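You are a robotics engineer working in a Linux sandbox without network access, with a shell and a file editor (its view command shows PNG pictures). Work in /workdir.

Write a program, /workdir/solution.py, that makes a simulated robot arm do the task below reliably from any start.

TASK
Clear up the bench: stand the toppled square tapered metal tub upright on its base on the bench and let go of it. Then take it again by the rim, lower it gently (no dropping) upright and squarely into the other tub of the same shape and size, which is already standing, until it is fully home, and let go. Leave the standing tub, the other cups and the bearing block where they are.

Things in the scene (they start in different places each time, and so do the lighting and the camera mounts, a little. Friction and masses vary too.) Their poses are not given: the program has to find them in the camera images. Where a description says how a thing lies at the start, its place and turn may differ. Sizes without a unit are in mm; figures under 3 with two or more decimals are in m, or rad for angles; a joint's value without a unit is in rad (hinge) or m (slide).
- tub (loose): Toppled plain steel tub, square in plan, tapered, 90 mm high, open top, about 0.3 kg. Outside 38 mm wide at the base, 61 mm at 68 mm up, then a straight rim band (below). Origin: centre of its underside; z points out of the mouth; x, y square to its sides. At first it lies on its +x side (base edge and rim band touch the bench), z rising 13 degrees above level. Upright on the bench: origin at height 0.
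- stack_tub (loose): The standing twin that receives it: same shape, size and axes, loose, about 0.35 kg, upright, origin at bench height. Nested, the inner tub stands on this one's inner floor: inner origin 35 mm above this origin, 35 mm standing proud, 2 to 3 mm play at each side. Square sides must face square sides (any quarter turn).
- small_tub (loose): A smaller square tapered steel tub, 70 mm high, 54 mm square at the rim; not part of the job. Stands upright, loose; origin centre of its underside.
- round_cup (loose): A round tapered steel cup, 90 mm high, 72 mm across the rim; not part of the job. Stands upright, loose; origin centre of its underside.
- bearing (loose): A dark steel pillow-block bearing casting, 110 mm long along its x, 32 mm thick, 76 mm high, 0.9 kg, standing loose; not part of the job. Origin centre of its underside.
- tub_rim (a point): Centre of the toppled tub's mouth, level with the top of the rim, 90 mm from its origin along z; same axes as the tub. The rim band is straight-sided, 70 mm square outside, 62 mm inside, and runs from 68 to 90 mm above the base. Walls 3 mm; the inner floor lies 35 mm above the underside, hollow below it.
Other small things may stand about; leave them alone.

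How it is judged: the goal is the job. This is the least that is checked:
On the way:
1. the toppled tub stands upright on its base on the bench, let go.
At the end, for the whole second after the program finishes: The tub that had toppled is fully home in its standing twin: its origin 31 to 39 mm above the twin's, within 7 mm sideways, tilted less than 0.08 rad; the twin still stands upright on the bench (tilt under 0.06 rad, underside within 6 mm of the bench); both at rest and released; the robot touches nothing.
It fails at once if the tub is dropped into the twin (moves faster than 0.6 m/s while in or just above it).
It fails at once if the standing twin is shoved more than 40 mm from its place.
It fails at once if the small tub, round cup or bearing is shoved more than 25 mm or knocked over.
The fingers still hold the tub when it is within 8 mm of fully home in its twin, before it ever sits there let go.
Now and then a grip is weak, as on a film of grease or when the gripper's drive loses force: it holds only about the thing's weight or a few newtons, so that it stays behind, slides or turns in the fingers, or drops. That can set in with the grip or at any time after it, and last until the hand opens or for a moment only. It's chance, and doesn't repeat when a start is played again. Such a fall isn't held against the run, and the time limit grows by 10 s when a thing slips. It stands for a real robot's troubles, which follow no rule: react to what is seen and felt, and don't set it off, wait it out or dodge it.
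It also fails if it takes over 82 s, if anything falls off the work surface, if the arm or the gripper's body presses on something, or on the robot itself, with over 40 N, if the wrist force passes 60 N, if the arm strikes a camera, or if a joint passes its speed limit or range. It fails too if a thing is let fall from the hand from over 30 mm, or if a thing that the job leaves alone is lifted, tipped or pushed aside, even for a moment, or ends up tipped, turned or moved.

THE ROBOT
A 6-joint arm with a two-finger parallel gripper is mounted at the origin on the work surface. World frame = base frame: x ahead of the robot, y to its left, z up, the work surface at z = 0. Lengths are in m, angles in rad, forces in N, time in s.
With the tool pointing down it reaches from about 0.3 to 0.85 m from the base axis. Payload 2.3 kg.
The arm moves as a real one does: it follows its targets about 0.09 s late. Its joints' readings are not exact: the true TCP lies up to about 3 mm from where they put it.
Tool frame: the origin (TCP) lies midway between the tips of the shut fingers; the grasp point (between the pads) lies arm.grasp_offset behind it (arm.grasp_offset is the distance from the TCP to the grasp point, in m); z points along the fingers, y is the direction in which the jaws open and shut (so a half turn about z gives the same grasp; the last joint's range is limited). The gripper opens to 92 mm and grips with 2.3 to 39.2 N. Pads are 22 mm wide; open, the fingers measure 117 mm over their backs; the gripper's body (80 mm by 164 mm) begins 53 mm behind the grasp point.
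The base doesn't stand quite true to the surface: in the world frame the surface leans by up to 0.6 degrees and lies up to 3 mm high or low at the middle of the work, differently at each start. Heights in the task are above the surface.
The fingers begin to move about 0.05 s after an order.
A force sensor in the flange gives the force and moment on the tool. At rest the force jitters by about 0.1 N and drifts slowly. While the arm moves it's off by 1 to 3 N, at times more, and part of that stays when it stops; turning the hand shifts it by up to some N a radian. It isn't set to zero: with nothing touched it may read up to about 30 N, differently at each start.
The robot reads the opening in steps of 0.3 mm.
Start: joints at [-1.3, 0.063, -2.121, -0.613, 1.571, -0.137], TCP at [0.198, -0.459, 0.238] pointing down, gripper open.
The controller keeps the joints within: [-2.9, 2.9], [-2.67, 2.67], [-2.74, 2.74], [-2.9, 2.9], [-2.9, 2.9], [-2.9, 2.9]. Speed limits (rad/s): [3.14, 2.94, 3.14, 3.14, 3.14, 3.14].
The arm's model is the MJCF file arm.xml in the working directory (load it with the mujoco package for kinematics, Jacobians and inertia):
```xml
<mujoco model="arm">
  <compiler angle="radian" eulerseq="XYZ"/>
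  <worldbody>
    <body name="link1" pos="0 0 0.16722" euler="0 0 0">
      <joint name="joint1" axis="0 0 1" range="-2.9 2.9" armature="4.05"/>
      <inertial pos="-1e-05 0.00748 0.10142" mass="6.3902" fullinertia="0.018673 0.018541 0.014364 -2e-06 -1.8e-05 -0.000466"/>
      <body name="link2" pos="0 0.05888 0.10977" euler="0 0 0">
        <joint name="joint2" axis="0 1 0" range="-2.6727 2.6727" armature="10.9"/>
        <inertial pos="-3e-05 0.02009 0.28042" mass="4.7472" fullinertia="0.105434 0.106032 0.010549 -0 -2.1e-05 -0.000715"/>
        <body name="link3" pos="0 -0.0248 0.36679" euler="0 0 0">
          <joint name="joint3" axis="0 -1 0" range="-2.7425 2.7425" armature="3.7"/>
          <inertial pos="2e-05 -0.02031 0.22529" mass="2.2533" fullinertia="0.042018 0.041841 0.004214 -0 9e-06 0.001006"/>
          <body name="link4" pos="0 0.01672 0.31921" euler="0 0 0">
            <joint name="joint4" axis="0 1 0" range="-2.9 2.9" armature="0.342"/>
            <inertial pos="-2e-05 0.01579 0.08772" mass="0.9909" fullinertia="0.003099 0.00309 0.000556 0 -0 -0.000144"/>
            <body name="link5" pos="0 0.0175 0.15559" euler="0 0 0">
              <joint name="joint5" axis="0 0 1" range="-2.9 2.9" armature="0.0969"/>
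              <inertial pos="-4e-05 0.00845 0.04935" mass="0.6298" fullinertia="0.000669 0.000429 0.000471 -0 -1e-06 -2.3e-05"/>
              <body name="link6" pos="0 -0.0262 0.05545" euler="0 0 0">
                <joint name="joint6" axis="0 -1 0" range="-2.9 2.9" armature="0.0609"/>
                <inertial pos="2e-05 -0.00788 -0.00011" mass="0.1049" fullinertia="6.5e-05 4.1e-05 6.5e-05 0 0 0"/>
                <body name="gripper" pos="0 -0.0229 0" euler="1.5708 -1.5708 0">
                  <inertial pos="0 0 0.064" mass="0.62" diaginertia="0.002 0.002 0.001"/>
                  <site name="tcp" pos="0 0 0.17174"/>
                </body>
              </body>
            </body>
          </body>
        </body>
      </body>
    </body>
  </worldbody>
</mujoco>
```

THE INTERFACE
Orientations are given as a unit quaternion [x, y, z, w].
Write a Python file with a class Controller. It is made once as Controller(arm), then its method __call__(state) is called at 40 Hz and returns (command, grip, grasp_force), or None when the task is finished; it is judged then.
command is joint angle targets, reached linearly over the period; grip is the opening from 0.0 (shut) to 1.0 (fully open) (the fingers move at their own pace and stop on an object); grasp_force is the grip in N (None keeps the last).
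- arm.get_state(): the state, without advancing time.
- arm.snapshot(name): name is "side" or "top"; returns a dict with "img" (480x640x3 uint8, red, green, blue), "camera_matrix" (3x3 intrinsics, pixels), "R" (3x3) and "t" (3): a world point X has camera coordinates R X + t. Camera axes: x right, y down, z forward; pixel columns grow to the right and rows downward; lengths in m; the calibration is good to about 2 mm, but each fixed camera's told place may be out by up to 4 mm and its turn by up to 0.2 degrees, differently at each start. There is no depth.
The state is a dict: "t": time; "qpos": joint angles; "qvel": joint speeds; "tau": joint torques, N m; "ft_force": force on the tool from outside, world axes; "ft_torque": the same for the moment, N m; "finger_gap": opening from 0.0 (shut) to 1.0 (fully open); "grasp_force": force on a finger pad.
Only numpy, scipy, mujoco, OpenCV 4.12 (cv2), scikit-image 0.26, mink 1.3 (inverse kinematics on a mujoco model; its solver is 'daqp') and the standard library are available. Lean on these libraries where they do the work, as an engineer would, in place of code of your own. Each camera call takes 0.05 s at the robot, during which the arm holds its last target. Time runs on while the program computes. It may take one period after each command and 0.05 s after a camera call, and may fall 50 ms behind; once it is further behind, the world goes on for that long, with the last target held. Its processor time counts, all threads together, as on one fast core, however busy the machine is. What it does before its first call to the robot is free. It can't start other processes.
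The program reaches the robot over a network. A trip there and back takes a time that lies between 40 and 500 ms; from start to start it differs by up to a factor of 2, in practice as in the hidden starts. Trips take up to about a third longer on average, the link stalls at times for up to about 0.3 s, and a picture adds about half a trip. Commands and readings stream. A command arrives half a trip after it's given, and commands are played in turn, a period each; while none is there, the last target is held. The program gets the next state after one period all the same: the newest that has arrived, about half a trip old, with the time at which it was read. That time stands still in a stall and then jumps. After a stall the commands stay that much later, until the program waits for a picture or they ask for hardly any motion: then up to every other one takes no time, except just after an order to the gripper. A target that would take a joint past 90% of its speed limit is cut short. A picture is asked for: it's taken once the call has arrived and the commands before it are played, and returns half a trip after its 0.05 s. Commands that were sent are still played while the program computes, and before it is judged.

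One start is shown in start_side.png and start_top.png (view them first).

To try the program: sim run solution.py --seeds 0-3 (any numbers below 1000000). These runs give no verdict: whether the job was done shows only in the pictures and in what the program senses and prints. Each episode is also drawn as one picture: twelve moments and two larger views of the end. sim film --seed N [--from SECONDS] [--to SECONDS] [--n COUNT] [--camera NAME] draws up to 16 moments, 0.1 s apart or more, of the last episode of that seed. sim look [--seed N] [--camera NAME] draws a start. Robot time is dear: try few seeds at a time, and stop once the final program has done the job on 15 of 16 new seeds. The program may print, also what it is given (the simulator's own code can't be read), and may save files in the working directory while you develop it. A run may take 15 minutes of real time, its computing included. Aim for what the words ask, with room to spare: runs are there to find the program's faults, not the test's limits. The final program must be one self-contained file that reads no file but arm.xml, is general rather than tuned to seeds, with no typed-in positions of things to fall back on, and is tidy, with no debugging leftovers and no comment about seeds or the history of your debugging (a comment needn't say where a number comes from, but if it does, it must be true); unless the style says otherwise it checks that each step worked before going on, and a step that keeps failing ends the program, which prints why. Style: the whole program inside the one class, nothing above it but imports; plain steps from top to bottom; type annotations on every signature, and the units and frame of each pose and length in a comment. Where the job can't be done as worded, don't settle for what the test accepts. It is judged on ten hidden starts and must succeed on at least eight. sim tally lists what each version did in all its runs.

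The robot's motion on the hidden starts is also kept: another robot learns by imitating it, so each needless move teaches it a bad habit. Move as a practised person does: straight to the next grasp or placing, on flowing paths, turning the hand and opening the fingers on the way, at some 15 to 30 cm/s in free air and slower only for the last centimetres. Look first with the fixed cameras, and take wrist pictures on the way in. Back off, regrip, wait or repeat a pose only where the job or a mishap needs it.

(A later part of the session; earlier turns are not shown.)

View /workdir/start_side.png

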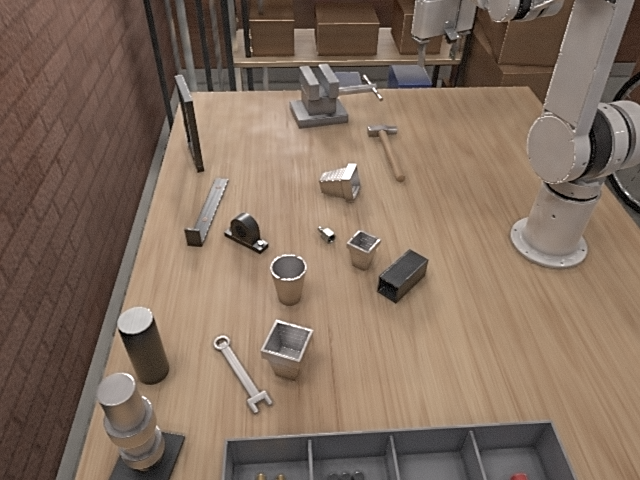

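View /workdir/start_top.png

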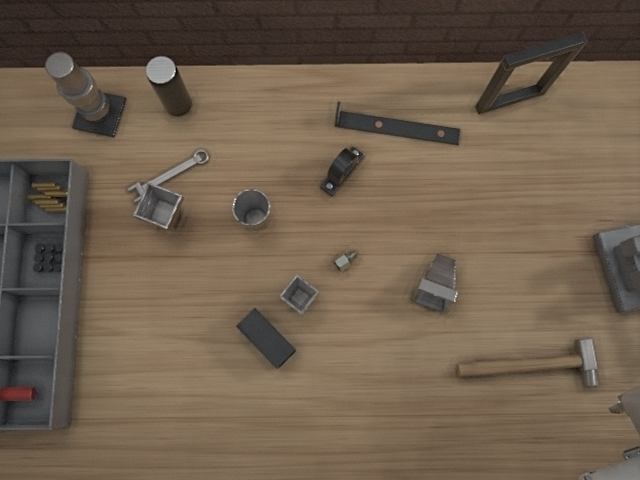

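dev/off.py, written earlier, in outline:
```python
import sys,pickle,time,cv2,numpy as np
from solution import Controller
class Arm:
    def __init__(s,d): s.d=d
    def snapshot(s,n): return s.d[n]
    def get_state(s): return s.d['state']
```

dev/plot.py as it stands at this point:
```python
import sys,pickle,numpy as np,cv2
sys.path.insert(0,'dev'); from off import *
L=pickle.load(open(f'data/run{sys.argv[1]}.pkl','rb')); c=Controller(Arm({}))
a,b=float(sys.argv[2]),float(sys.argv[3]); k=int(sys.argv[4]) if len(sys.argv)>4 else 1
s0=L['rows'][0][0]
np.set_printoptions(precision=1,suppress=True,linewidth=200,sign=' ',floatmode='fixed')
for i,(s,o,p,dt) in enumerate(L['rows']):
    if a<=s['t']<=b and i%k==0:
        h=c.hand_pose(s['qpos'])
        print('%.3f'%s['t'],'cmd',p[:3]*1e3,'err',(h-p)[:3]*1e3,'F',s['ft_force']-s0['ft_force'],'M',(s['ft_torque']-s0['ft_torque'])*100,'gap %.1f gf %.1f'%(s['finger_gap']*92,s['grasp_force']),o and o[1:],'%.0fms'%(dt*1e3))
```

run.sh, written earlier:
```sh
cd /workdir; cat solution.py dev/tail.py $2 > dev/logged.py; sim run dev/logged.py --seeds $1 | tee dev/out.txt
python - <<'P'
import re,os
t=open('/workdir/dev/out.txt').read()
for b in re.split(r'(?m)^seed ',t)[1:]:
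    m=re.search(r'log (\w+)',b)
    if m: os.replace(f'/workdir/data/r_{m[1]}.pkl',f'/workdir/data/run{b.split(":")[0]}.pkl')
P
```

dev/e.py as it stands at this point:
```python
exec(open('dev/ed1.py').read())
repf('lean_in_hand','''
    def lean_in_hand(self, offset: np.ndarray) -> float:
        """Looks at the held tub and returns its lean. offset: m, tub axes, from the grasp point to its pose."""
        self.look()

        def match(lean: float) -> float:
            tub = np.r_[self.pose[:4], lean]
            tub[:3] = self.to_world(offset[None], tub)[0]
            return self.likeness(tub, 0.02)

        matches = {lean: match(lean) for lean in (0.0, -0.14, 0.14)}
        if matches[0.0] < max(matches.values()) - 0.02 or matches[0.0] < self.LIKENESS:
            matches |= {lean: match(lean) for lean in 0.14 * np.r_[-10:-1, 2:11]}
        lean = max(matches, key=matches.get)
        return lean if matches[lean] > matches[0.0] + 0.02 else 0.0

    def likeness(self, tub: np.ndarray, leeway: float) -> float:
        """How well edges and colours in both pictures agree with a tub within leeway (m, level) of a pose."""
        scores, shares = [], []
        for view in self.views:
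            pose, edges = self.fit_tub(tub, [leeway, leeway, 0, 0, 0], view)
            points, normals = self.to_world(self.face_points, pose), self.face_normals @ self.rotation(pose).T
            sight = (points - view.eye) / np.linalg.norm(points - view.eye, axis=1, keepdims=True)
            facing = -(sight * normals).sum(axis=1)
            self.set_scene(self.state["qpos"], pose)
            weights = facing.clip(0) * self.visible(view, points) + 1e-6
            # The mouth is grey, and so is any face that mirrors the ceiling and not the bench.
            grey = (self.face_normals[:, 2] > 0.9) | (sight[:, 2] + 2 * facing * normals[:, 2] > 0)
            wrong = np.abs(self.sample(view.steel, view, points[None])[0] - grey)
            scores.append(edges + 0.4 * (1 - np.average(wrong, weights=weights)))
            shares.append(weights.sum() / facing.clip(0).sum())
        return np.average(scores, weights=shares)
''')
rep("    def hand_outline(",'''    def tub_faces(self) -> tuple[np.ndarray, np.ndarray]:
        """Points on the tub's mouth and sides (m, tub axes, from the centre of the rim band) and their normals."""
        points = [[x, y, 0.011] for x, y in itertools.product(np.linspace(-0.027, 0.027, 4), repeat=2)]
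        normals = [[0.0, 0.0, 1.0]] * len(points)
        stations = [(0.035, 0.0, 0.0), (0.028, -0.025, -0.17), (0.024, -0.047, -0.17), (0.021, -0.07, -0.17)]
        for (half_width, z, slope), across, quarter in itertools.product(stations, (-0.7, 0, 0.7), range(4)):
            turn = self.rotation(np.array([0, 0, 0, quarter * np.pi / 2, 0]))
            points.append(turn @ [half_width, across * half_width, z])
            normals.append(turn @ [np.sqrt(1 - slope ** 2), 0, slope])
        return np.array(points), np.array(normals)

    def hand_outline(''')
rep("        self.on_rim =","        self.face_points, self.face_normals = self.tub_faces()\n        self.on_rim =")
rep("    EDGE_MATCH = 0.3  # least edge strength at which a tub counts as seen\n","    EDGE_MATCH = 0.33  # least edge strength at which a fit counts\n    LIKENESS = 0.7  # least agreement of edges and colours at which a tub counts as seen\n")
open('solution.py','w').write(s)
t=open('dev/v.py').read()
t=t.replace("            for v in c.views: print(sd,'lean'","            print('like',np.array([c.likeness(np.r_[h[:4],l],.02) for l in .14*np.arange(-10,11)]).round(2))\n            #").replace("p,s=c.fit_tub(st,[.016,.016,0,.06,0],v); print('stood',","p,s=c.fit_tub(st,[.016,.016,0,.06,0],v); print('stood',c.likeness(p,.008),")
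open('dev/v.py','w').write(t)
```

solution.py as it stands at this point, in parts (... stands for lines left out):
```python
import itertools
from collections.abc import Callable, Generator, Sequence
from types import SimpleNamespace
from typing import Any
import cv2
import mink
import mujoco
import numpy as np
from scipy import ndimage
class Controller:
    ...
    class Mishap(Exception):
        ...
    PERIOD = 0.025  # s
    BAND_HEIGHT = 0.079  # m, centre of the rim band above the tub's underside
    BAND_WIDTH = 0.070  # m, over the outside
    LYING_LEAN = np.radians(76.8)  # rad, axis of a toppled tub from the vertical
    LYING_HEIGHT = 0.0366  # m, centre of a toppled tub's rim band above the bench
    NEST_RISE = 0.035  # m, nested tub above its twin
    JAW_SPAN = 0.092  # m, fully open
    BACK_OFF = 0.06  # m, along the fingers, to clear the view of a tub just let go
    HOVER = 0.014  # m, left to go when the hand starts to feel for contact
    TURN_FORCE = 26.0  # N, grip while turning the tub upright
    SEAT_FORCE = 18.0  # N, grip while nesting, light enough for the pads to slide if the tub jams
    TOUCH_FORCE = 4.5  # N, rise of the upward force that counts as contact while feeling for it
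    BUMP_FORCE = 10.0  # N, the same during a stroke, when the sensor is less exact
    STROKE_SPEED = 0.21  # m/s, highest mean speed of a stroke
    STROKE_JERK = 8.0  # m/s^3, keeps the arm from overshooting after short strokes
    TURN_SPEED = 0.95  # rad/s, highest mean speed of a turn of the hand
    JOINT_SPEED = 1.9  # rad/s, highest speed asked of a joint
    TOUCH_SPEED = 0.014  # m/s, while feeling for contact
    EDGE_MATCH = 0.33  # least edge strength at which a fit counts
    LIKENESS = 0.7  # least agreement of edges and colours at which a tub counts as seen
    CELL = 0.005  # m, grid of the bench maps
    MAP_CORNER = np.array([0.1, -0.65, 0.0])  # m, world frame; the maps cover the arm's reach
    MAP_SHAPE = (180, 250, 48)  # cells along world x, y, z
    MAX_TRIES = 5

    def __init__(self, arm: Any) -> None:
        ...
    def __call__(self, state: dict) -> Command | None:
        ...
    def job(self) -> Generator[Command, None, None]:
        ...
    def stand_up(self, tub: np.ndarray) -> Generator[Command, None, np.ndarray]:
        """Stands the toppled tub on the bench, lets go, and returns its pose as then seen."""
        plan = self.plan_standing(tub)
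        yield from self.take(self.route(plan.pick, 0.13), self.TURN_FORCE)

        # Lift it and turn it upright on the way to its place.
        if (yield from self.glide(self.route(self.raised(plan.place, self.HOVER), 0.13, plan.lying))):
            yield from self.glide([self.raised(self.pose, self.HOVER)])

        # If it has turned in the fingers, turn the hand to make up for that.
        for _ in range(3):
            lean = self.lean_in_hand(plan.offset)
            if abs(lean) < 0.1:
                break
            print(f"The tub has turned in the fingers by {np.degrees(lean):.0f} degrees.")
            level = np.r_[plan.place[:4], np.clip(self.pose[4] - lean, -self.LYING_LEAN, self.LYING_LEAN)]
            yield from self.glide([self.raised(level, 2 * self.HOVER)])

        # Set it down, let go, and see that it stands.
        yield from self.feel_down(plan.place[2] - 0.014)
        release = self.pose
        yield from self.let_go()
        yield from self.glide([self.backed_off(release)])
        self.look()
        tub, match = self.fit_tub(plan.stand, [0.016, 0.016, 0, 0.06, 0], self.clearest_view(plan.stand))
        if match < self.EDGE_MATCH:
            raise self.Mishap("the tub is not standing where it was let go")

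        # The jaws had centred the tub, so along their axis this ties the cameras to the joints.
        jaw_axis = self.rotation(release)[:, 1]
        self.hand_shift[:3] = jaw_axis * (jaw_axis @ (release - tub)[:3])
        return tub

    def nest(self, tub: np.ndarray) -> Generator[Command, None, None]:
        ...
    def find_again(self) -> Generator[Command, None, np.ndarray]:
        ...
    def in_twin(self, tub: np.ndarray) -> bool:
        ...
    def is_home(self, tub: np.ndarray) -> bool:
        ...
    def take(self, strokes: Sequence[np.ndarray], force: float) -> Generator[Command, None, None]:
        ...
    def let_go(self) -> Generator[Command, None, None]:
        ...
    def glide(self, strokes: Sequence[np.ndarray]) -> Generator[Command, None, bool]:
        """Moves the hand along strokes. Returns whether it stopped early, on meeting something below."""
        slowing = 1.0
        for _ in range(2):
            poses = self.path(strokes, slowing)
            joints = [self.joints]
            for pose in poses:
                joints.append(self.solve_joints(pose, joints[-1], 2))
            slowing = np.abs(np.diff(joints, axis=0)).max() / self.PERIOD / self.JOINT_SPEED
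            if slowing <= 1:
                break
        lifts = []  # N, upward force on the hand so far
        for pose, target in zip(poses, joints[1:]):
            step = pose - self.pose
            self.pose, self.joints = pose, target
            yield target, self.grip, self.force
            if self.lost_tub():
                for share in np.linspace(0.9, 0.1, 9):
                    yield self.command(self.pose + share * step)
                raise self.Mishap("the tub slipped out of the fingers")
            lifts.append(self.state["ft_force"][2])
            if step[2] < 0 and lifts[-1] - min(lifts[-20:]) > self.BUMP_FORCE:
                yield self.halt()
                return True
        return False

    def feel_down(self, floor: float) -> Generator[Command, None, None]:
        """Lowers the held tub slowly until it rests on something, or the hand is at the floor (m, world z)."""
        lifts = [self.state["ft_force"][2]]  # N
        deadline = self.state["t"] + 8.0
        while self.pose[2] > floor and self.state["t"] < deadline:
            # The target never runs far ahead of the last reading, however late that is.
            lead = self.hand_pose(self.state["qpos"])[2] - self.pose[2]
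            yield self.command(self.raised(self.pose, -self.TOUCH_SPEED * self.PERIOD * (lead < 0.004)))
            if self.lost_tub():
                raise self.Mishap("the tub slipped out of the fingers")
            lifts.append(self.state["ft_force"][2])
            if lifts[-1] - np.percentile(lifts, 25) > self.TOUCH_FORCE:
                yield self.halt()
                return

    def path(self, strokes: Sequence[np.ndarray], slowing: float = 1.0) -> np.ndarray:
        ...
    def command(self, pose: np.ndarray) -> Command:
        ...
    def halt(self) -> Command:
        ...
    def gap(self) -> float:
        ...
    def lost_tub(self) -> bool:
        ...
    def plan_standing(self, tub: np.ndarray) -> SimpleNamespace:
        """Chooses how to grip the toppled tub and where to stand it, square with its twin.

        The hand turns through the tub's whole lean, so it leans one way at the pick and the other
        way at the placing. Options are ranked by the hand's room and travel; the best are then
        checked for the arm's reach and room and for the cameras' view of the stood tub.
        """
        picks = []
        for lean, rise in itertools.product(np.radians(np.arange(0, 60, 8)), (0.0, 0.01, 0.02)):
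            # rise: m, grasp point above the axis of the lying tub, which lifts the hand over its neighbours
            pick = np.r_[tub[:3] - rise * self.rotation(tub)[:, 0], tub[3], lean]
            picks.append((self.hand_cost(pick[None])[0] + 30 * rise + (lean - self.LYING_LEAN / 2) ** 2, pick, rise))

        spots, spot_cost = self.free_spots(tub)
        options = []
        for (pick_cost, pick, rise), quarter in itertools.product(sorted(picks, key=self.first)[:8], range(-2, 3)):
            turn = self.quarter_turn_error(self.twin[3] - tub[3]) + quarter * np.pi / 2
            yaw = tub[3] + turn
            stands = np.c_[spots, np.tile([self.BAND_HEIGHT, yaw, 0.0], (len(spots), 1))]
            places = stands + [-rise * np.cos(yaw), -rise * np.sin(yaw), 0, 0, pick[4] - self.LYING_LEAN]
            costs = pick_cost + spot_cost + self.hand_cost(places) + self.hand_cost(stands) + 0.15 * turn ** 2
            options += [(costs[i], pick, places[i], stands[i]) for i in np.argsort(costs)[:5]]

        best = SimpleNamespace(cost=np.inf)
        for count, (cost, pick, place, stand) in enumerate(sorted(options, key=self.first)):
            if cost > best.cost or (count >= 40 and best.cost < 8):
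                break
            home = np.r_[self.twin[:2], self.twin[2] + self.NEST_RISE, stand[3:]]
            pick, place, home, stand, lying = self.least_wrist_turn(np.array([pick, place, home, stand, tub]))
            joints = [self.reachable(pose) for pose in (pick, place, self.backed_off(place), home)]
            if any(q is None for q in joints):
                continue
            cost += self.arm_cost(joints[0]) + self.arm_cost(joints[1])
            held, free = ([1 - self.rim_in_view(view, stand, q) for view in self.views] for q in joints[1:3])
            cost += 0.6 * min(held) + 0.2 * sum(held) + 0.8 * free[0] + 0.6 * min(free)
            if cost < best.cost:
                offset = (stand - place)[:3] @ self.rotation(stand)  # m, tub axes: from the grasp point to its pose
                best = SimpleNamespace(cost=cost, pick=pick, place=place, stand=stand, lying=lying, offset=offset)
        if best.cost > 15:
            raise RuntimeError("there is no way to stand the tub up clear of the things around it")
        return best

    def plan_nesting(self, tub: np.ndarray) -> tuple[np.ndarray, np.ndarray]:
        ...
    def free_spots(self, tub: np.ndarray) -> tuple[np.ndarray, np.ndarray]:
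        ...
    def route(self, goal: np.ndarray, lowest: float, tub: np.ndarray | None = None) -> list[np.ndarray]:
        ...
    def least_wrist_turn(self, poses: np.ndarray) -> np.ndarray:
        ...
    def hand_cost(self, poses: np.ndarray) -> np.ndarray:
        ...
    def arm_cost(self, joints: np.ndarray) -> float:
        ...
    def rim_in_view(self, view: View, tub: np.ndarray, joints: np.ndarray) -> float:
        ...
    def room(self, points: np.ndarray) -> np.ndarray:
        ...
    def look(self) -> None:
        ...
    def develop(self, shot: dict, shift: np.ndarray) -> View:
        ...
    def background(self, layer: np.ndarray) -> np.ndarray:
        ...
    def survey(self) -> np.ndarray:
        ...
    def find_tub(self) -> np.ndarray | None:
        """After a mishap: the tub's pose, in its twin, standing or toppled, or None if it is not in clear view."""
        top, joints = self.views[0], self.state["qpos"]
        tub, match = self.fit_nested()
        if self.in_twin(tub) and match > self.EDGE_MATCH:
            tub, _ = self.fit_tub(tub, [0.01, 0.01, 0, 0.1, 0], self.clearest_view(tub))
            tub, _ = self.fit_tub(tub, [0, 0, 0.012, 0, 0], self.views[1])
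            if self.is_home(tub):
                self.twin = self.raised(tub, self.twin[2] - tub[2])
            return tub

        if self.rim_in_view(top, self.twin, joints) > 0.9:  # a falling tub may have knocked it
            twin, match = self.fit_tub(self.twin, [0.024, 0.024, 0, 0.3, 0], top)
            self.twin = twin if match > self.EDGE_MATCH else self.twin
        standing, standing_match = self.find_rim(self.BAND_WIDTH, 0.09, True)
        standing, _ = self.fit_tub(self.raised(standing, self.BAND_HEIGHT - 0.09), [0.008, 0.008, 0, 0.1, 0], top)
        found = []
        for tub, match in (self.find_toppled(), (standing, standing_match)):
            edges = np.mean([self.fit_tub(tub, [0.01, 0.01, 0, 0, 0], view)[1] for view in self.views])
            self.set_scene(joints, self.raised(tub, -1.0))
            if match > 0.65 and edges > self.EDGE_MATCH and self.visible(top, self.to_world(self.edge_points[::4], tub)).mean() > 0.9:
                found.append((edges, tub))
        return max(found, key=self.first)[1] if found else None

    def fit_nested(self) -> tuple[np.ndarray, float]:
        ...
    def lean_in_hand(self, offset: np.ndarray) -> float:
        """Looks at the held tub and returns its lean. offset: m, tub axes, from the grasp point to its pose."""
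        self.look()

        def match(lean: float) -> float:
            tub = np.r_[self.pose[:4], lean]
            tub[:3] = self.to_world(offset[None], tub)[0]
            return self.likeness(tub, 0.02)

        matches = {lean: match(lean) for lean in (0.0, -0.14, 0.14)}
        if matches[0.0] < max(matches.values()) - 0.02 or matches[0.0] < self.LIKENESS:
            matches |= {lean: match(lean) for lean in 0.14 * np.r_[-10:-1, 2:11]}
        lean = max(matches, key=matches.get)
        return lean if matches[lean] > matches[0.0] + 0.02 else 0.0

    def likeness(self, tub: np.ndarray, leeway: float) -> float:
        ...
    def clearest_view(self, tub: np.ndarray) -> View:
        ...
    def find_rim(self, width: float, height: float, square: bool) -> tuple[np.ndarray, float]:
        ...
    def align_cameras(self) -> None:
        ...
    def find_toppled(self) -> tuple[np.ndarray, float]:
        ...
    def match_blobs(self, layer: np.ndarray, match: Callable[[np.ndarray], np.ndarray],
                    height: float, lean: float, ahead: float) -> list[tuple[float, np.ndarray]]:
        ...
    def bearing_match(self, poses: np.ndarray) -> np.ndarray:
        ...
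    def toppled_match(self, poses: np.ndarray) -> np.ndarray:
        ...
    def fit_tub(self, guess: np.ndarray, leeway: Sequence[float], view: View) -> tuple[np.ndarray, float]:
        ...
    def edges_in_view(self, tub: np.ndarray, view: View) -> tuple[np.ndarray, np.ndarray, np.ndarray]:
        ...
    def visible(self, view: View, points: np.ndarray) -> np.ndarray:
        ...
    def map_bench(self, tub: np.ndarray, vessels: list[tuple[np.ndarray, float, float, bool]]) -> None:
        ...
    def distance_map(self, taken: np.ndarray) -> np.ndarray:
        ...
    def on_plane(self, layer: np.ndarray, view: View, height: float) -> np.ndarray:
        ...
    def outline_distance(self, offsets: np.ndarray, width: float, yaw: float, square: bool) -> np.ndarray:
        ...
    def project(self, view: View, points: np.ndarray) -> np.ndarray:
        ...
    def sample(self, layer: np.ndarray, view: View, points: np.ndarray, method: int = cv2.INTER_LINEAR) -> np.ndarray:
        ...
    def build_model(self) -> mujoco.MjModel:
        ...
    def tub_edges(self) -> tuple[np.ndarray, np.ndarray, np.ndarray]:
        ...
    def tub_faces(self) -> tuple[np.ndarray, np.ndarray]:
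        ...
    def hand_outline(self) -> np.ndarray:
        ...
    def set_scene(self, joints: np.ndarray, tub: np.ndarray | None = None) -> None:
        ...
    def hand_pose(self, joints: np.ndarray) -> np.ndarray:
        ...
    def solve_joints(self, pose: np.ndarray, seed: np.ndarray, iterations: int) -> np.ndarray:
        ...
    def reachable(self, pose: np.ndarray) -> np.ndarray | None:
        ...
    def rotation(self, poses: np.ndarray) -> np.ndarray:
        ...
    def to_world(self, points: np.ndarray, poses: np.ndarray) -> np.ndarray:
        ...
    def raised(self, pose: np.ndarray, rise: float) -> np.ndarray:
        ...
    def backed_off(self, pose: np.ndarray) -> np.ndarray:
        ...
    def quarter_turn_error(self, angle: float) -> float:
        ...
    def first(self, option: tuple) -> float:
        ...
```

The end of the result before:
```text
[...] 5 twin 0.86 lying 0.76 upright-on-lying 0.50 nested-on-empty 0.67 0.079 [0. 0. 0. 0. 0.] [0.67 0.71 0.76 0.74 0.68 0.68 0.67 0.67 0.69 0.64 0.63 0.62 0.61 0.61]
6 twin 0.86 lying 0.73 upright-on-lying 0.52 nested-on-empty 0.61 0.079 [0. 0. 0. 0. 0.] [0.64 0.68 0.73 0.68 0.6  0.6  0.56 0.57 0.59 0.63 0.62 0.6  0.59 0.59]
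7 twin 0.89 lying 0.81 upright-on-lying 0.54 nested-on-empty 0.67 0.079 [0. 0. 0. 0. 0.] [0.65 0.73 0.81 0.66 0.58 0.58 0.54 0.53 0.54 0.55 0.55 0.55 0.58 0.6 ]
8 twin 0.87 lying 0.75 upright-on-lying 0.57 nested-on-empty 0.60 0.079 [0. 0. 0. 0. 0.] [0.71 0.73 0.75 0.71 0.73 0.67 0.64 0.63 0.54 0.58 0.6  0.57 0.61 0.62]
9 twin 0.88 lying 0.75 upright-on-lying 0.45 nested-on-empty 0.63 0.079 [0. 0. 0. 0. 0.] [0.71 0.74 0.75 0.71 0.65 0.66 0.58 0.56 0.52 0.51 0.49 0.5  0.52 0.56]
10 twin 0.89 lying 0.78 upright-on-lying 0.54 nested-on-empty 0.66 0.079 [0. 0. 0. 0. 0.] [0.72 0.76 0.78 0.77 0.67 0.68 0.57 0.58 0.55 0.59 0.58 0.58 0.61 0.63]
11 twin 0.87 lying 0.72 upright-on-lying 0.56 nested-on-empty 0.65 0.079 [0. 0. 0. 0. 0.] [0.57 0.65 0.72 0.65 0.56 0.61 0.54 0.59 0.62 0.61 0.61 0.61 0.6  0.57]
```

```bash
cd /workdir; cat > dev/e.py <<'E'
exec(open('dev/ed1.py').read())
rep("LIKENESS = 0.7 ","LIKENESS = 0.66 ")
rep("or matches[0.0] < self.LIKENESS:","or matches[0.0] < self.LIKENESS + 0.1:")
rep("""        tub, match = self.fit_tub(plan.stand, [0.016, 0.016, 0, 0.06, 0], self.clearest_view(plan.stand))
        if match < self.EDGE_MATCH:""","""        tub, _ = self.fit_tub(plan.stand, [0.026, 0.026, 0, 0.05, 0], self.clearest_view(plan.stand))
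        if self.likeness(tub, 0.008) < self.LIKENESS:""")
rep("""            edges = np.mean([self.fit_tub(tub, [0.01, 0.01, 0, 0, 0], view)[1] for view in self.views])
            self.set_scene(joints, self.raised(tub, -1.0))
            if match > 0.65 and edges > self.EDGE_MATCH and self.visible(top, self.to_world(self.edge_points[::4], tub)).mean() > 0.9:
                found.append((edges, tub))""","""            likeness = self.likeness(tub, 0.01)
            self.set_scene(joints, self.raised(tub, -1.0))  # so that only the arm can hide it
            in_view = self.visible(top, self.to_world(self.edge_points[::4], tub)).mean()
            if match > 0.65 and likeness > self.LIKENESS and in_view > 0.9:
                found.append((likeness, tub))""")
open('solution.py','w').write(s)
E
python dev/e.py
cat >> dev/tail.py <<'E'
    def note(self, *a): print('%.1f' % self.state['t'], *a)
    def likeness(self, tub, lw):
        r = super().likeness(tub, lw)
        if lw < .015 or tub[4] == 0: self.note('like', tub, round(r, 2))
        return r
    def plan_standing(self, tub):
        p = super().plan_standing(tub); self.note('plan %.1f' % p.cost, p.pick, p.place); return p
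    def plan_nesting(self, tub):
        g, h = super().plan_nesting(tub); self.h = h; self.note('nest', g, h, 'shift', self.hand_shift[:2]); return g, h
    def fit_nested(self):
        t, m = super().fit_nested(); self.note('nested', (t - self.twin) * 1e3, round(m, 2)); return t, m
    def let_go(self):
        self.note('release z %.1f' % (self.pose[2] * 1e3)); yield from super().let_go()
E
bash dev/run.sh 0-4
```

```text
seed 0: ran (18.14 s, 0.76 s of it while the program computed)
  peaks (forces smoothed over 0.04 s; joint_speed as a share of its limit): {'wrist_N': 9.66, 'joint_speed': 0.48}
  printed:
    0.4 plan 2.3 [ 0.4935 -0.3006  0.0366 -1.9822  0.5585] [ 0.64    0.04    0.079  -1.2233 -0.7819]
    6.5 like [ 0.64    0.04    0.093  -1.2233  0.    ] 0.79
    The tub has turned in the fingers by -8 degrees.
    7.5 like [ 0.64    0.04    0.107  -1.2233  0.    ] 0.81
    9.4 release z 84.5
    10.9 like [ 0.6367  0.0522  0.079  -1.2177  0.    ] 0.86
    10.9 nest [ 0.6357  0.0519  0.079  -1.2177  0.    ] [ 0.6011  0.2086  0.114  -1.2233  0.    ] shift [-0.001  -0.0004]
    15.2 release z 114.8
    16.8 nested [ 0.6667  0.     35.      0.      0.    ] 0.53
    Done: the tub is home in its twin.
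    log 52af24
seed 1: ran (19.77 s, 0.58 s of it while the program computed)
  peaks (forces smoothed over 0.04 s; joint_speed as a share of its limit): {'wrist_N': 14.94, 'joint_speed': 0.6}
  printed:
    0.4 plan 3.1 [ 0.6371 -0.1177  0.0561 -0.5292  0.2793] [ 0.5182 -0.0549  0.079   1.4819 -1.0612]
    9.1 like [ 0.52   -0.035   0.093   1.4819  0.    ] 0.85
    10.4 release z 77.3
    11.9 like [ 0.5196 -0.0281  0.079   1.4652  0.    ] 0.83
    11.9 nest [ 0.5206 -0.0282  0.079   1.4652  0.    ] [0.5304 0.0861 0.114  1.4819 0.    ] shift [ 0.0011 -0.0001]
    16.9 release z 113.8
    18.4 nested [-0.4444  0.     35.      5.5556  0.    ] 0.45
    Done: the tub is home in its twin.
    log b3bb05
seed 2: ran (17.35 s, 0.63 s of it while the program computed)
  peaks (forces smoothed over 0.04 s; joint_speed as a share of its limit): {'wrist_N': 16.28, 'joint_speed': 0.59}
  printed:
    0.4 plan 1.9 [ 0.6082 -0.2426  0.0366 -1.777  -0.5585] [ 0.505  -0.14    0.079  -1.6114  0.7819]
    6.7 like [ 0.505  -0.14    0.093  -1.6114  0.    ] 0.83
    7.7 release z 82.4
    9.2 like [ 0.5083 -0.1351  0.079  -1.6002  0.    ] 0.87
    9.2 nest [ 0.5052 -0.135   0.079  -1.6002  0.    ] [ 0.612   0.1455  0.114  -1.6114  0.    ] shift [-0.0031  0.0001]
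    14.3 release z 116.5
    15.9 nested [-0.4444  0.     35.     -5.5556  0.    ] 0.55
    Done: the tub is home in its twin.
    log ab9705
seed 3: ran (19.07 s, 0.48 s of it while the program computed)
  peaks (forces smoothed over 0.04 s; joint_speed as a share of its limit): {'wrist_N': 25.99, 'joint_speed': 0.6}
  printed:
    0.4 plan 2.8 [ 0.5198 -0.1815  0.0366 -0.8687 -0.2793] [ 0.415  -0.125   0.079  -1.1703  1.0612]
    7.0 like [ 0.415  -0.125   0.093  -1.1703  0.    ] 0.86
    8.3 release z 77.5
    9.8 like [ 0.4101 -0.1148  0.079  -1.148   0.    ] 0.88
    9.8 nest [ 0.4106 -0.1146  0.079  -1.148   0.    ] [ 0.4838  0.3357  0.114  -1.1703  0.    ] shift [0.0005 0.0002]
    16.2 release z 116.6
    17.7 nested [  0.6667   0.      34.3333 -11.1111   0.    ] 0.5
    Done: the tub is home in its twin.
    log 5291f3
seed 4: ran (19.02 s, 0.42 s of it while the program computed)
  peaks (forces smoothed over 0.04 s; joint_speed as a share of its limit): {'wrist_N': 26.58, 'joint_speed': 0.6}
  printed:
    0.5 plan 1.5 [ 0.6127 -0.2123  0.0366  0.4614 -0.4189] [ 0.505  -0.065   0.079  -1.06    0.9215]
    7.9 like [ 0.505 -0.065  0.093 -1.06   0.   ] 0.83
    8.9 release z 84.2
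    10.5 like [ 0.5046 -0.0657  0.079  -1.06    0.    ] 0.87
    10.5 nest [ 0.5052 -0.0653  0.079  -1.06    0.    ] [ 0.4573  0.0457  0.114  -1.06    0.    ] shift [0.0006 0.0003]
    15.9 release z 114.2
    17.6 nested [ 2.4444  0.     35.4444 11.1111  0.    ] 0.49
    Done: the tub is home in its twin.
    log 4fa24a
seed 0 drawn, picture: /workdir/pics/film_20_0.png
seed 1 drawn, picture: /workdir/pics/film_20_1.png
seed 2 drawn, picture: /workdir/pics/film_20_2.png
seed 3 drawn, picture: /workdir/pics/film_20_3.png
seed 4 drawn, picture: /workdir/pics/film_20_4.png
5 run
```

```bash
cd /workdir; cat > dev/w.py <<'E'
import sys,pickle,numpy as np,cv2,time
sys.path.insert(0,'dev'); from off import *
r=[]
for sd in sys.argv[1:]:
    L=pickle.load(open(f'data/run{sd}.pkl','rb')); S=L['shots']
    c=Controller(Arm({})); vars(c).update(L['attrs']); k=2
    d={'top':S[k][1],'side':S[k+1][1],'state':S[k+1][2]}; c.arm.d=d; c.look(); c.pose=h=L['rows'][S[k][3]-1][2]
    g=np.r_[h[:4],0]; g,_=c.fit_tub(g,[.026,.026,0,0,0],c.views[1]); p,m=c.fit_tub(g,[.006,.006,0,0,.25],c.views[1])
    R=L['rows']; F=np.array([x[0]['ft_force'] for x in R]); F-=F[0]; n=np.linalg.norm(F,axis=1); T=np.array([x[0]['t'] for x in R])
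    gf=[x[0]['grasp_force'] for x in R if x[1] and x[1][1]==0 and x[0]['finger_gap']<.77]
    print(sd,'hand lean %.2f'%h[4],'tub lean deg %.1f'%np.degrees(p[4]),'peak',[(round(T[i],1),round(n[i])) for i in range(1,len(n)-1) if n[i]>8 and n[i]==n[max(0,i-20):i+20].max()],'gf',np.percentile(gf,[5,50]))
    r.append(np.vstack([crop(c,d,p,v,45,4) for v in (0,1)]))
cv2.imwrite('pics/z.png',np.hstack(r))
E
python dev/w.py 0 1 2 3 4; python dev/plot.py 4 8.3 9.4 1
```

View /workdir/pics/z.png

```text
0 hand lean -0.78 tub lean deg -0.6 peak [(np.float64(2.8), 11), (np.float64(3.8), 13), (np.float64(5.4), 10), (np.float64(7.0), 11), (np.float64(8.6), 9), (np.float64(15.4), 10)] gf [17.995 25.997]
1 hand lean -1.06 tub lean deg -1.0 peak [(np.float64(5.2), 9), (np.float64(7.2), 11), (np.float64(10.5), 21), (np.float64(11.3), 10), (np.float64(13.2), 15), (np.float64(14.4), 16), (np.float64(15.3), 16), (np.float64(17.0), 21), (np.float64(17.7), 16)] gf [17.999 25.987]
2 hand lean 0.78 tub lean deg 1.6 peak [(np.float64(7.9), 17), (np.float64(14.5), 13)] gf [17.976 17.979]
3 hand lean 1.06 tub lean deg 6.0 peak [(np.float64(8.4), 29), (np.float64(16.3), 13)] gf [17.982 25.959]
4 hand lean 0.92 tub lean deg -0.6 peak [(np.float64(3.4), 9), (np.float64(5.2), 9), (np.float64(9.1), 28), (np.float64(16.0), 20)] gf [18.    25.967]
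8.317 cmd [505.0 -65.0  88.1] err [ 1.0 -0.5  4.0] F [ 1.8 -1.2 -5.1] M [-87.8 -94.7  35.3] gap 70.2 gf 26.0 (0.0, 26.0) 1ms
8.342 cmd [505.0 -65.0  87.7] err [ 1.0 -0.5  3.9] F [ 1.3 -1.6 -5.0] M [-88.0 -94.6  34.0] gap 70.2 gf 26.0 (0.0, 26.0) 0ms
8.367 cmd [505.0 -65.0  87.4] err [ 0.9 -0.5  3.8] F [ 1.6 -1.5 -5.0] M [-89.0 -94.3  35.5] gap 70.2 gf 26.0 (0.0, 26.0) 0ms
8.392 cmd [505.0 -65.0  87.0] err [ 0.8 -0.5  3.7] F [ 1.4 -1.4 -5.1] M [-89.1 -93.9  34.1] gap 70.2 gf 26.0 (0.0, 26.0) 1ms
8.417 cmd [505.0 -65.0  86.7] err [ 0.7 -0.4  3.5] F [ 1.2 -1.8 -5.2] M [-90.0 -95.5  34.4] gap 70.2 gf 26.0 (0.0, 26.0) 0ms
8.442 cmd [505.0 -65.0  86.3] err [ 0.5 -0.3  3.3] F [ 1.3 -1.4 -5.1] M [-90.5 -96.7  34.6] gap 70.2 gf 26.0 (0.0, 26.0) 0ms
8.467 cmd [505.0 -65.0  86.0] err [ 0.3 -0.2  3.2] F [ 1.0 -1.4 -5.0] M [-90.0 -95.6  35.2] gap 70.2 gf 26.0 (0.0, 26.0) 0ms
8.492 cmd [505.0 -65.0  85.6] err [ 0.2 -0.1  3.2] F [ 1.2 -1.4 -4.9] M [-90.5 -94.0  34.7] gap 70.2 gf 26.0 (0.0, 26.0) 0ms
8.517 cmd [505.0 -65.0  85.3] err [ 0.1 -0.1  3.3] F [ 1.1 -1.7 -5.2] M [-90.3 -93.9  35.0] gap 70.2 gf 26.0 (0.0, 26.0) 0ms
8.542 cmd [505.0 -65.0  84.9] err [ 0.0 -0.1  3.4] F [ 1.4 -1.8 -5.1] M [-89.5 -94.8  35.2] gap 70.2 gf 26.0 (0.0, 26.0) 0ms
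8.567 cmd [505.0 -65.0  84.6] err [ 0.0 -0.1  3.5] F [ 1.5 -1.9 -5.3] M [-89.2 -95.5  35.1] gap 70.2 gf 26.0 (0.0, 26.0) 0ms
8.592 cmd [505.0 -65.0  84.2] err [ 0.0 -0.1  3.7] F [ 1.6 -2.2 -5.4] M [-88.5 -93.9  35.9] gap 70.2 gf 26.0 (0.0, 26.0) 0ms
8.617 cmd [505.0 -65.0  83.9] err [ 0.1 -0.1  3.8] F [ 1.9 -2.2 -4.9] M [-89.4 -95.1  35.5] gap 70.2 gf 26.0 (0.0, 26.0) 0ms
8.633 cmd [505.0 -65.0  83.5] err [ 0.1 -0.1  4.0] F [ 1.5 -2.4 -5.0] M [-89.8 -93.4  36.4] gap 70.2 gf 26.0 (0.0, 26.0) 0ms
8.667 cmd [505.0 -65.0  83.2] err [ 0.2 -0.2  4.0] F [ 2.0 -2.1 -4.8] M [-90.7 -93.9  35.5] gap 70.2 gf 26.0 (0.0, 26.0) 0ms
8.692 cmd [505.0 -65.0  82.8] err [ 0.2 -0.2  4.0] F [ 2.2 -2.1 -5.0] M [-89.3 -94.3  33.7] gap 70.2 gf 26.0 (0.0, 26.0) 0ms
8.717 cmd [505.0 -65.0  82.5] err [ 0.2 -0.2  4.0] F [ 1.5 -1.8 -5.0] M [-90.0 -94.3  34.7] gap 70.2 gf 26.0 (0.0, 26.0) 0ms
8.742 cmd [505.0 -65.0  82.1] err [ 0.2 -0.2  4.0] F [ 1.6 -2.2 -5.4] M [-89.0 -95.0  34.8] gap 70.2 gf 26.0 (0.0, 26.0) 0ms
8.767 cmd [505.0 -65.0  81.8] err [ 0.2 -0.1  4.0] F [ 1.7 -1.9 -5.0] M [-89.0 -94.2  35.9] gap 70.2 gf 26.0 (0.0, 26.0) 0ms
8.792 cmd [505.0 -65.0  81.4] err [ 0.1 -0.1  3.9] F [ 1.6 -2.1 -4.9] M [-89.4 -94.7  35.9] gap 70.2 gf 26.0 (0.0, 26.0) 0ms
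8.817 cmd [505.0 -65.0  81.1] err [ 0.1 -0.1  3.8] F [ 1.6 -2.2 -5.0] M [-89.7 -95.2  36.7] gap 70.2 gf 26.0 (0.0, 26.0) 0ms
8.842 cmd [505.0 -65.0  80.7] err [ 0.0 -0.1  3.8] F [ 1.4 -2.3 -5.1] M [-90.8 -94.2  36.4] gap 70.2 gf 26.0 (0.0, 26.0) 1ms
8.867 cmd [505.0 -65.0  84.2] err [ 0.0 -0.0  0.0] F [ 0.1 -2.2  1.7] M [ -3.8 -31.4  54.3] gap 70.2 gf 26.0 (0.0, 26.0) 1ms
8.892 cmd [505.0 -65.0  84.2] err [ 0.1  0.0 -0.1] F [-2.3 -3.2 12.1] M [ 105.2   73.0   91.4] gap 70.2 gf 26.0 (1.0, 26.0) 0ms
8.917 cmd [505.0 -65.0  84.2] err [ 0.2  0.0 -0.2] F [-3.5 -3.5 16.6] M [ 157.5  125.1  113.3] gap 70.2 gf 26.0 (1.0, 26.0) 0ms
8.942 cmd [505.0 -65.0  84.2] err [ 0.3  0.0 -0.2] F [-3.9 -3.2 16.8] M [ 168.7  130.6  114.1] gap 70.2 gf 26.0 (1.0, 26.0) 0ms
8.967 cmd [505.0 -65.0  84.2] err [ 0.5 -0.0 -0.2] F [-3.3 -2.7 16.3] M [ 169.2  121.7  106.4] gap 70.2 gf 26.0 (1.0, 26.0) 1ms
8.992 cmd [505.0 -65.0  84.2] err [ 0.7 -0.1 -0.2] F [-3.8 -1.9 16.5] M [ 183.5  127.1  105.1] gap 70.2 gf 26.0 (1.0, 26.0) 0ms
9.017 cmd [505.0 -65.0  84.2] err [ 0.9 -0.1 -0.2] F [-4.4 -1.9 19.3] M [ 220.8  154.3  111.8] gap 70.2 gf 26.0 (1.0, 26.0) 0ms
9.042 cmd [505.0 -65.0  84.2] err [ 1.1 -0.1 -0.3] F [-6.0 -2.1 24.1] M [ 278.3  201.4  127.9] gap 70.2 gf 26.0 (1.0, 26.0) 0ms
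9.067 cmd [505.0 -65.0  84.2] err [ 1.2 -0.1 -0.3] F [-6.1 -2.4 27.1] M [ 312.8  231.8  135.9] gap 70.2 gf 26.0 (1.0, 26.0) 0ms
9.092 cmd [505.0 -65.0  84.2] err [ 1.2 -0.1 -0.3] F [-4.6 -2.2 21.5] M [ 244.2  170.8  116.4] gap 70.2 gf 26.0 (1.0, 26.0) 0ms
9.117 cmd [505.0 -65.0  84.2] err [ 1.1 -0.2 -0.2] F [ 1.4 -3.5 -1.3] M [-58.4 -69.7  44.8] gap 70.5 gf 0.1 (1.0, 26.0) 0ms
9.142 cmd [505.0 -65.0  84.2] err [ 1.0 -0.3 -0.2] F [ 1.4 -2.3 -1.7] M [-51.1 -69.5  38.0] gap 72.1 gf 0.0 (1.0, 26.0) 0ms
9.167 cmd [505.0 -65.0  84.2] err [ 1.0 -0.3 -0.1] F [ 1.7 -1.9 -0.7] M [-47.0 -70.6  34.5] gap 74.4 gf 0.0 (1.0, 26.0) 0ms
9.192 cmd [505.0 -65.0  84.2] err [ 0.9 -0.2 -0.2] F [ 1.4 -1.9 -1.9] M [-48.8 -71.7  35.7] gap 77.3 gf 0.0 (1.0, 26.0) 12ms
9.217 cmd [505.1 -65.1  84.3] err [ 0.8 -0.1 -0.2] F [ 1.9 -1.7 -1.1] M [-47.0 -70.6  33.4] gap 80.2 gf 0.0 (1.0, 26.0) 0ms
9.242 cmd [505.2 -65.3  84.5] err [ 0.6  0.2 -0.5] F [ 1.9 -1.8 -1.7] M [-48.8 -71.4  34.9] gap 83.4 gf 0.0 (1.0, 26.0) 0ms
9.267 cmd [505.4 -65.8  84.9] err [ 0.2  0.6 -0.8] F [ 1.7 -2.0 -1.6] M [-48.1 -70.1  35.7] gap 86.6 gf 0.0 (1.0, 26.0) 0ms
9.292 cmd [505.8 -66.4  85.4] err [-0.3  1.3 -1.4] F [ 1.6 -2.0 -1.7] M [-50.2 -71.6  35.5] gap 88.8 gf 0.0 (1.0, 26.0) 0ms
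9.317 cmd [506.3 -67.3  86.2] err [-0.8  2.2 -2.2] F [ 1.5 -1.9 -1.8] M [-49.7 -70.7  35.9] gap 90.1 gf 0.0 (1.0, 26.0) 0ms
9.342 cmd [506.9 -68.4  87.2] err [-1.5  3.3 -3.2] F [ 1.5 -2.2 -1.5] M [-49.2 -70.9  35.4] gap 90.7 gf 0.0 (1.0, 26.0) 0ms
9.367 cmd [507.7 -69.8  88.4] err [-2.4  4.7 -4.4] F [ 1.5 -2.0 -1.6] M [-50.0 -70.7  36.0] gap 91.4 gf 0.0 (1.0, 26.0) 0ms
9.383 cmd [508.6 -71.5  89.8] err [-3.3  6.4 -5.8] F [ 1.4 -2.0 -1.6] M [-48.7 -71.6  35.6] gap 91.4 gf 0.0 (1.0, 26.0) 0ms
```

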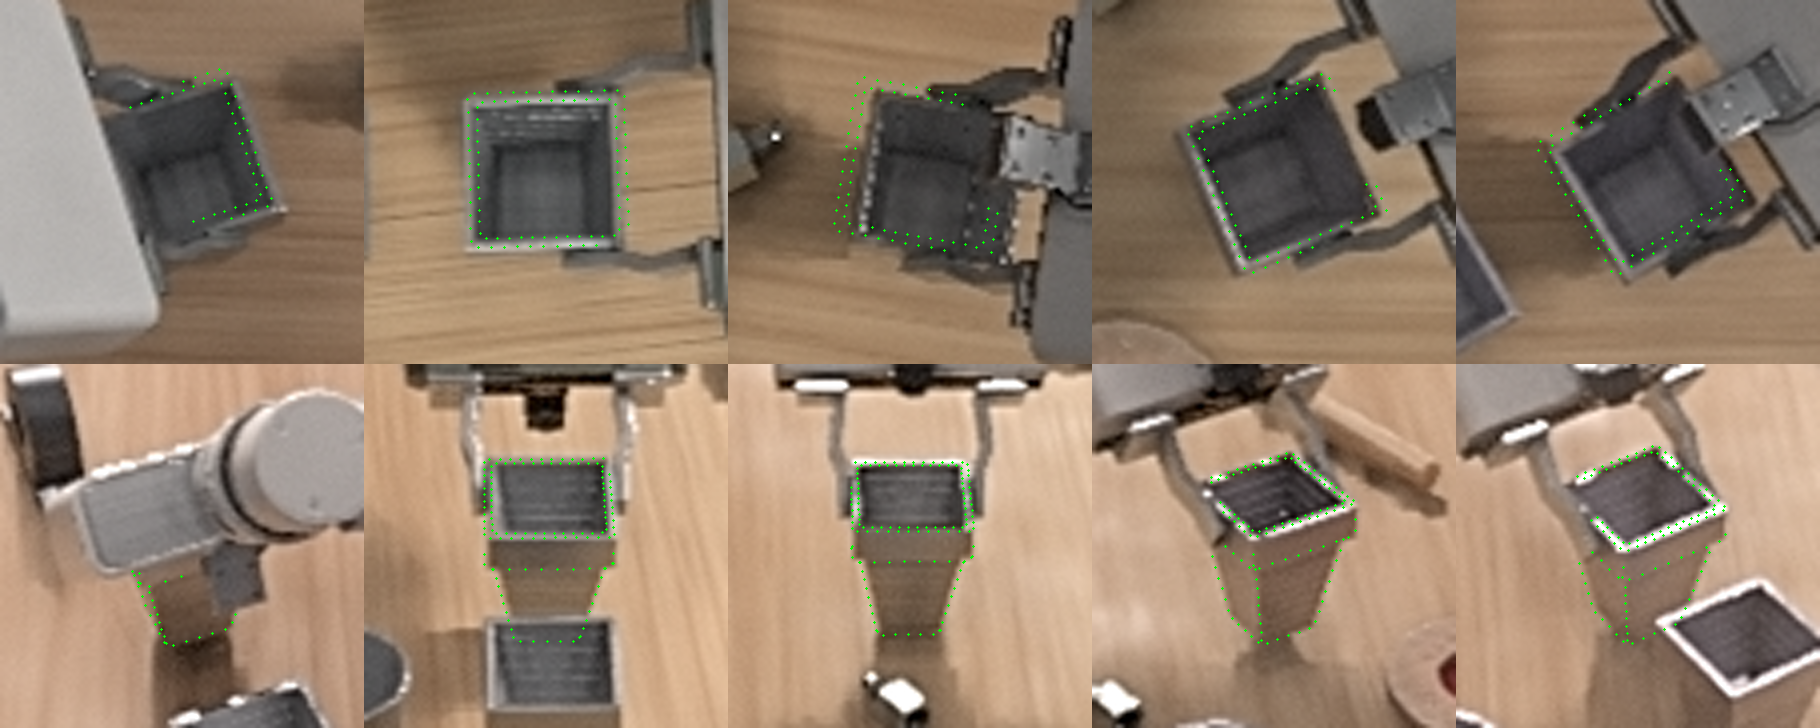

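```bash
cd /workdir; cat > dev/e.py <<'E'
exec(open('dev/ed1.py').read())
a=s.index("        matches = {lean: match(lean) for lean in (0.0"); b=s.index("    def likeness")
s=s[:a]+'''        matches = {lean: match(lean) for lean in (0.0, -0.28, 0.28)}
        if matches[0.0] < max(*matches.values(), self.LIKENESS + 0.1):
            matches |= {lean: match(lean) for lean in 0.14 * np.r_[-10:-2, -1, 1, 3:11]}
        lean = max(matches, key=matches.get)
        return lean if matches[lean] > matches[0.0] + 0.04 else 0.0

'''+s[b:]
rep("if abs(lean) < 0.1:","if abs(lean) < 0.2:")
rep("# If it has turned in the fingers, turn the hand to make up for that.","# If it has turned in the fingers too far to settle on its base, turn the hand to make up for that.")
rep("0.6 * min(held) + 0.2 * sum(held)","0.9 * min(held) + 0.3 * sum(held)")
rep("TURN_FORCE = 26.0","TURN_FORCE = 36.0")
rep("SEAT_FORCE = 18.0  # N, grip while nesting, light enough for the pads to slide if the tub jams","SEAT_FORCE = 21.0  # N, grip on the upright tub, light enough for the pads to slide if it meets something")
rep("            self.pose, self.joints = pose, target\n","            self.pose, self.joints = pose, target\n            if self.holding and step[2] < 0:\n                self.force = self.SEAT_FORCE\n")
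rep("TOUCH_SPEED = 0.014","TOUCH_SPEED = 0.013"); rep("(lead < 0.004)","(lead < 0.0037)")
rep("min(lifts[-20:]) > self.BUMP","min(lifts[-20:]) > self.BUMP")
open('solution.py','w').write(s)
E
python dev/e.py; bash dev/run.sh 5-8
```

```text
seed 5: ran (18.48 s, 0.58 s of it while the program computed)
  peaks (forces smoothed over 0.04 s; joint_speed as a share of its limit): {'wrist_N': 31.8, 'joint_speed': 0.6}
  printed:
    0.5 plan 2.2 [ 0.4988 -0.3149  0.0366 -1.0572 -0.2793] [ 0.43   -0.095   0.079  -1.3319  1.0612]
    6.8 like [ 0.43   -0.095   0.093  -1.3319  0.    ] 0.84
    7.9 release z 83.6
    9.5 like [ 0.4282 -0.0894  0.079  -1.3319  0.    ] 0.88
    9.5 nest [ 0.4286 -0.0893  0.079  -1.3319  0.    ] [ 0.504   0.2012  0.114  -1.3319  0.    ] shift [0.0004 0.0001]
    15.4 release z 116.9
    17.1 nested [ 2.      0.     35.      5.5556  0.    ] 0.52
    Done: the tub is home in its twin.
    log 28a50e
seed 6: ran (18.21 s, 0.55 s of it while the program computed)
  peaks (forces smoothed over 0.04 s; joint_speed as a share of its limit): {'wrist_N': 11.93, 'joint_speed': 0.6}
  printed:
    0.5 plan 1.6 [ 0.4322 -0.1584  0.0366 -1.2534 -0.4189] [ 0.61   -0.125   0.079  -1.8213  0.9215]
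    6.9 like [ 0.61   -0.125   0.093  -1.8213  0.    ] 0.84
    8.2 release z 80.9
    9.9 like [ 0.6118 -0.1246  0.079  -1.8158  0.    ] 0.88
    9.9 nest [ 0.6102 -0.1242  0.079  -1.8158  0.    ] [ 0.6992  0.051   0.114  -1.8213  0.    ] shift [-0.0016  0.0004]
    15.1 release z 113.6
    16.8 nested [ 0.6667  0.     31.8889 11.1111  0.    ] 0.46
    Done: the tub is home in its twin.
    log e6b995
seed 7: ran (20.18 s, 0.53 s of it while the program computed)
  peaks (forces smoothed over 0.04 s; joint_speed as a share of its limit): {'wrist_N': 23.64, 'joint_speed': 0.58}
  printed:
    0.5 plan 3.0 [ 0.5667 -0.1639  0.0366  0.1389 -0.2793] [ 0.43   -0.095   0.079  -1.9094  1.0612]
    8.0 like [ 0.43   -0.095   0.093  -1.9094  0.    ] 0.81
    9.2 release z 81.5
    10.8 like [ 0.4309 -0.095   0.079  -1.9094  0.    ] 0.86
    10.8 nest [ 0.4301 -0.0947  0.079  -1.9094  0.    ] [ 0.496   0.2664  0.114  -1.9094  0.    ] shift [-0.0008  0.0003]
    17.1 release z 117.7
    18.8 nested [-0.2222  0.     32.7778 -5.5556  0.    ] 0.53
    Done: the tub is home in its twin.
    log 862c8f
seed 8: ran (20.63 s, 0.45 s of it while the program computed)
  peaks (forces smoothed over 0.04 s; joint_speed as a share of its limit): {'wrist_N': 23.19, 'joint_speed': 0.6}
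  printed:
    0.5 plan 5.4 [ 0.5704 -0.0463  0.0561  1.5386  0.    ] [ 0.455  -0.0373  0.079  -1.0455  1.3404]
    8.8 like [ 0.445  -0.02    0.093  -1.0455  0.    ] 0.84
    9.9 release z 83.0
    11.4 like [ 0.4428 -0.022   0.079  -1.04    0.    ] 0.86
    11.4 nest [ 0.4453 -0.0205  0.079  -1.04    0.    ] [ 0.6558  0.0243  0.114  -1.0455  0.    ] shift [0.0025 0.0015]
    17.6 release z 114.2
    19.3 nested [ 1.5556  0.     33.8889 -5.5556  0.    ] 0.47
    Done: the tub is home in its twin.
    log d1099e
seed 5 drawn, picture: /workdir/pics/film_24_5.png
seed 6 drawn, picture: /workdir/pics/film_24_6.png
seed 7 drawn, picture: /workdir/pics/film_24_7.png
seed 8 drawn, picture: /workdir/pics/film_24_8.png
4 run
```

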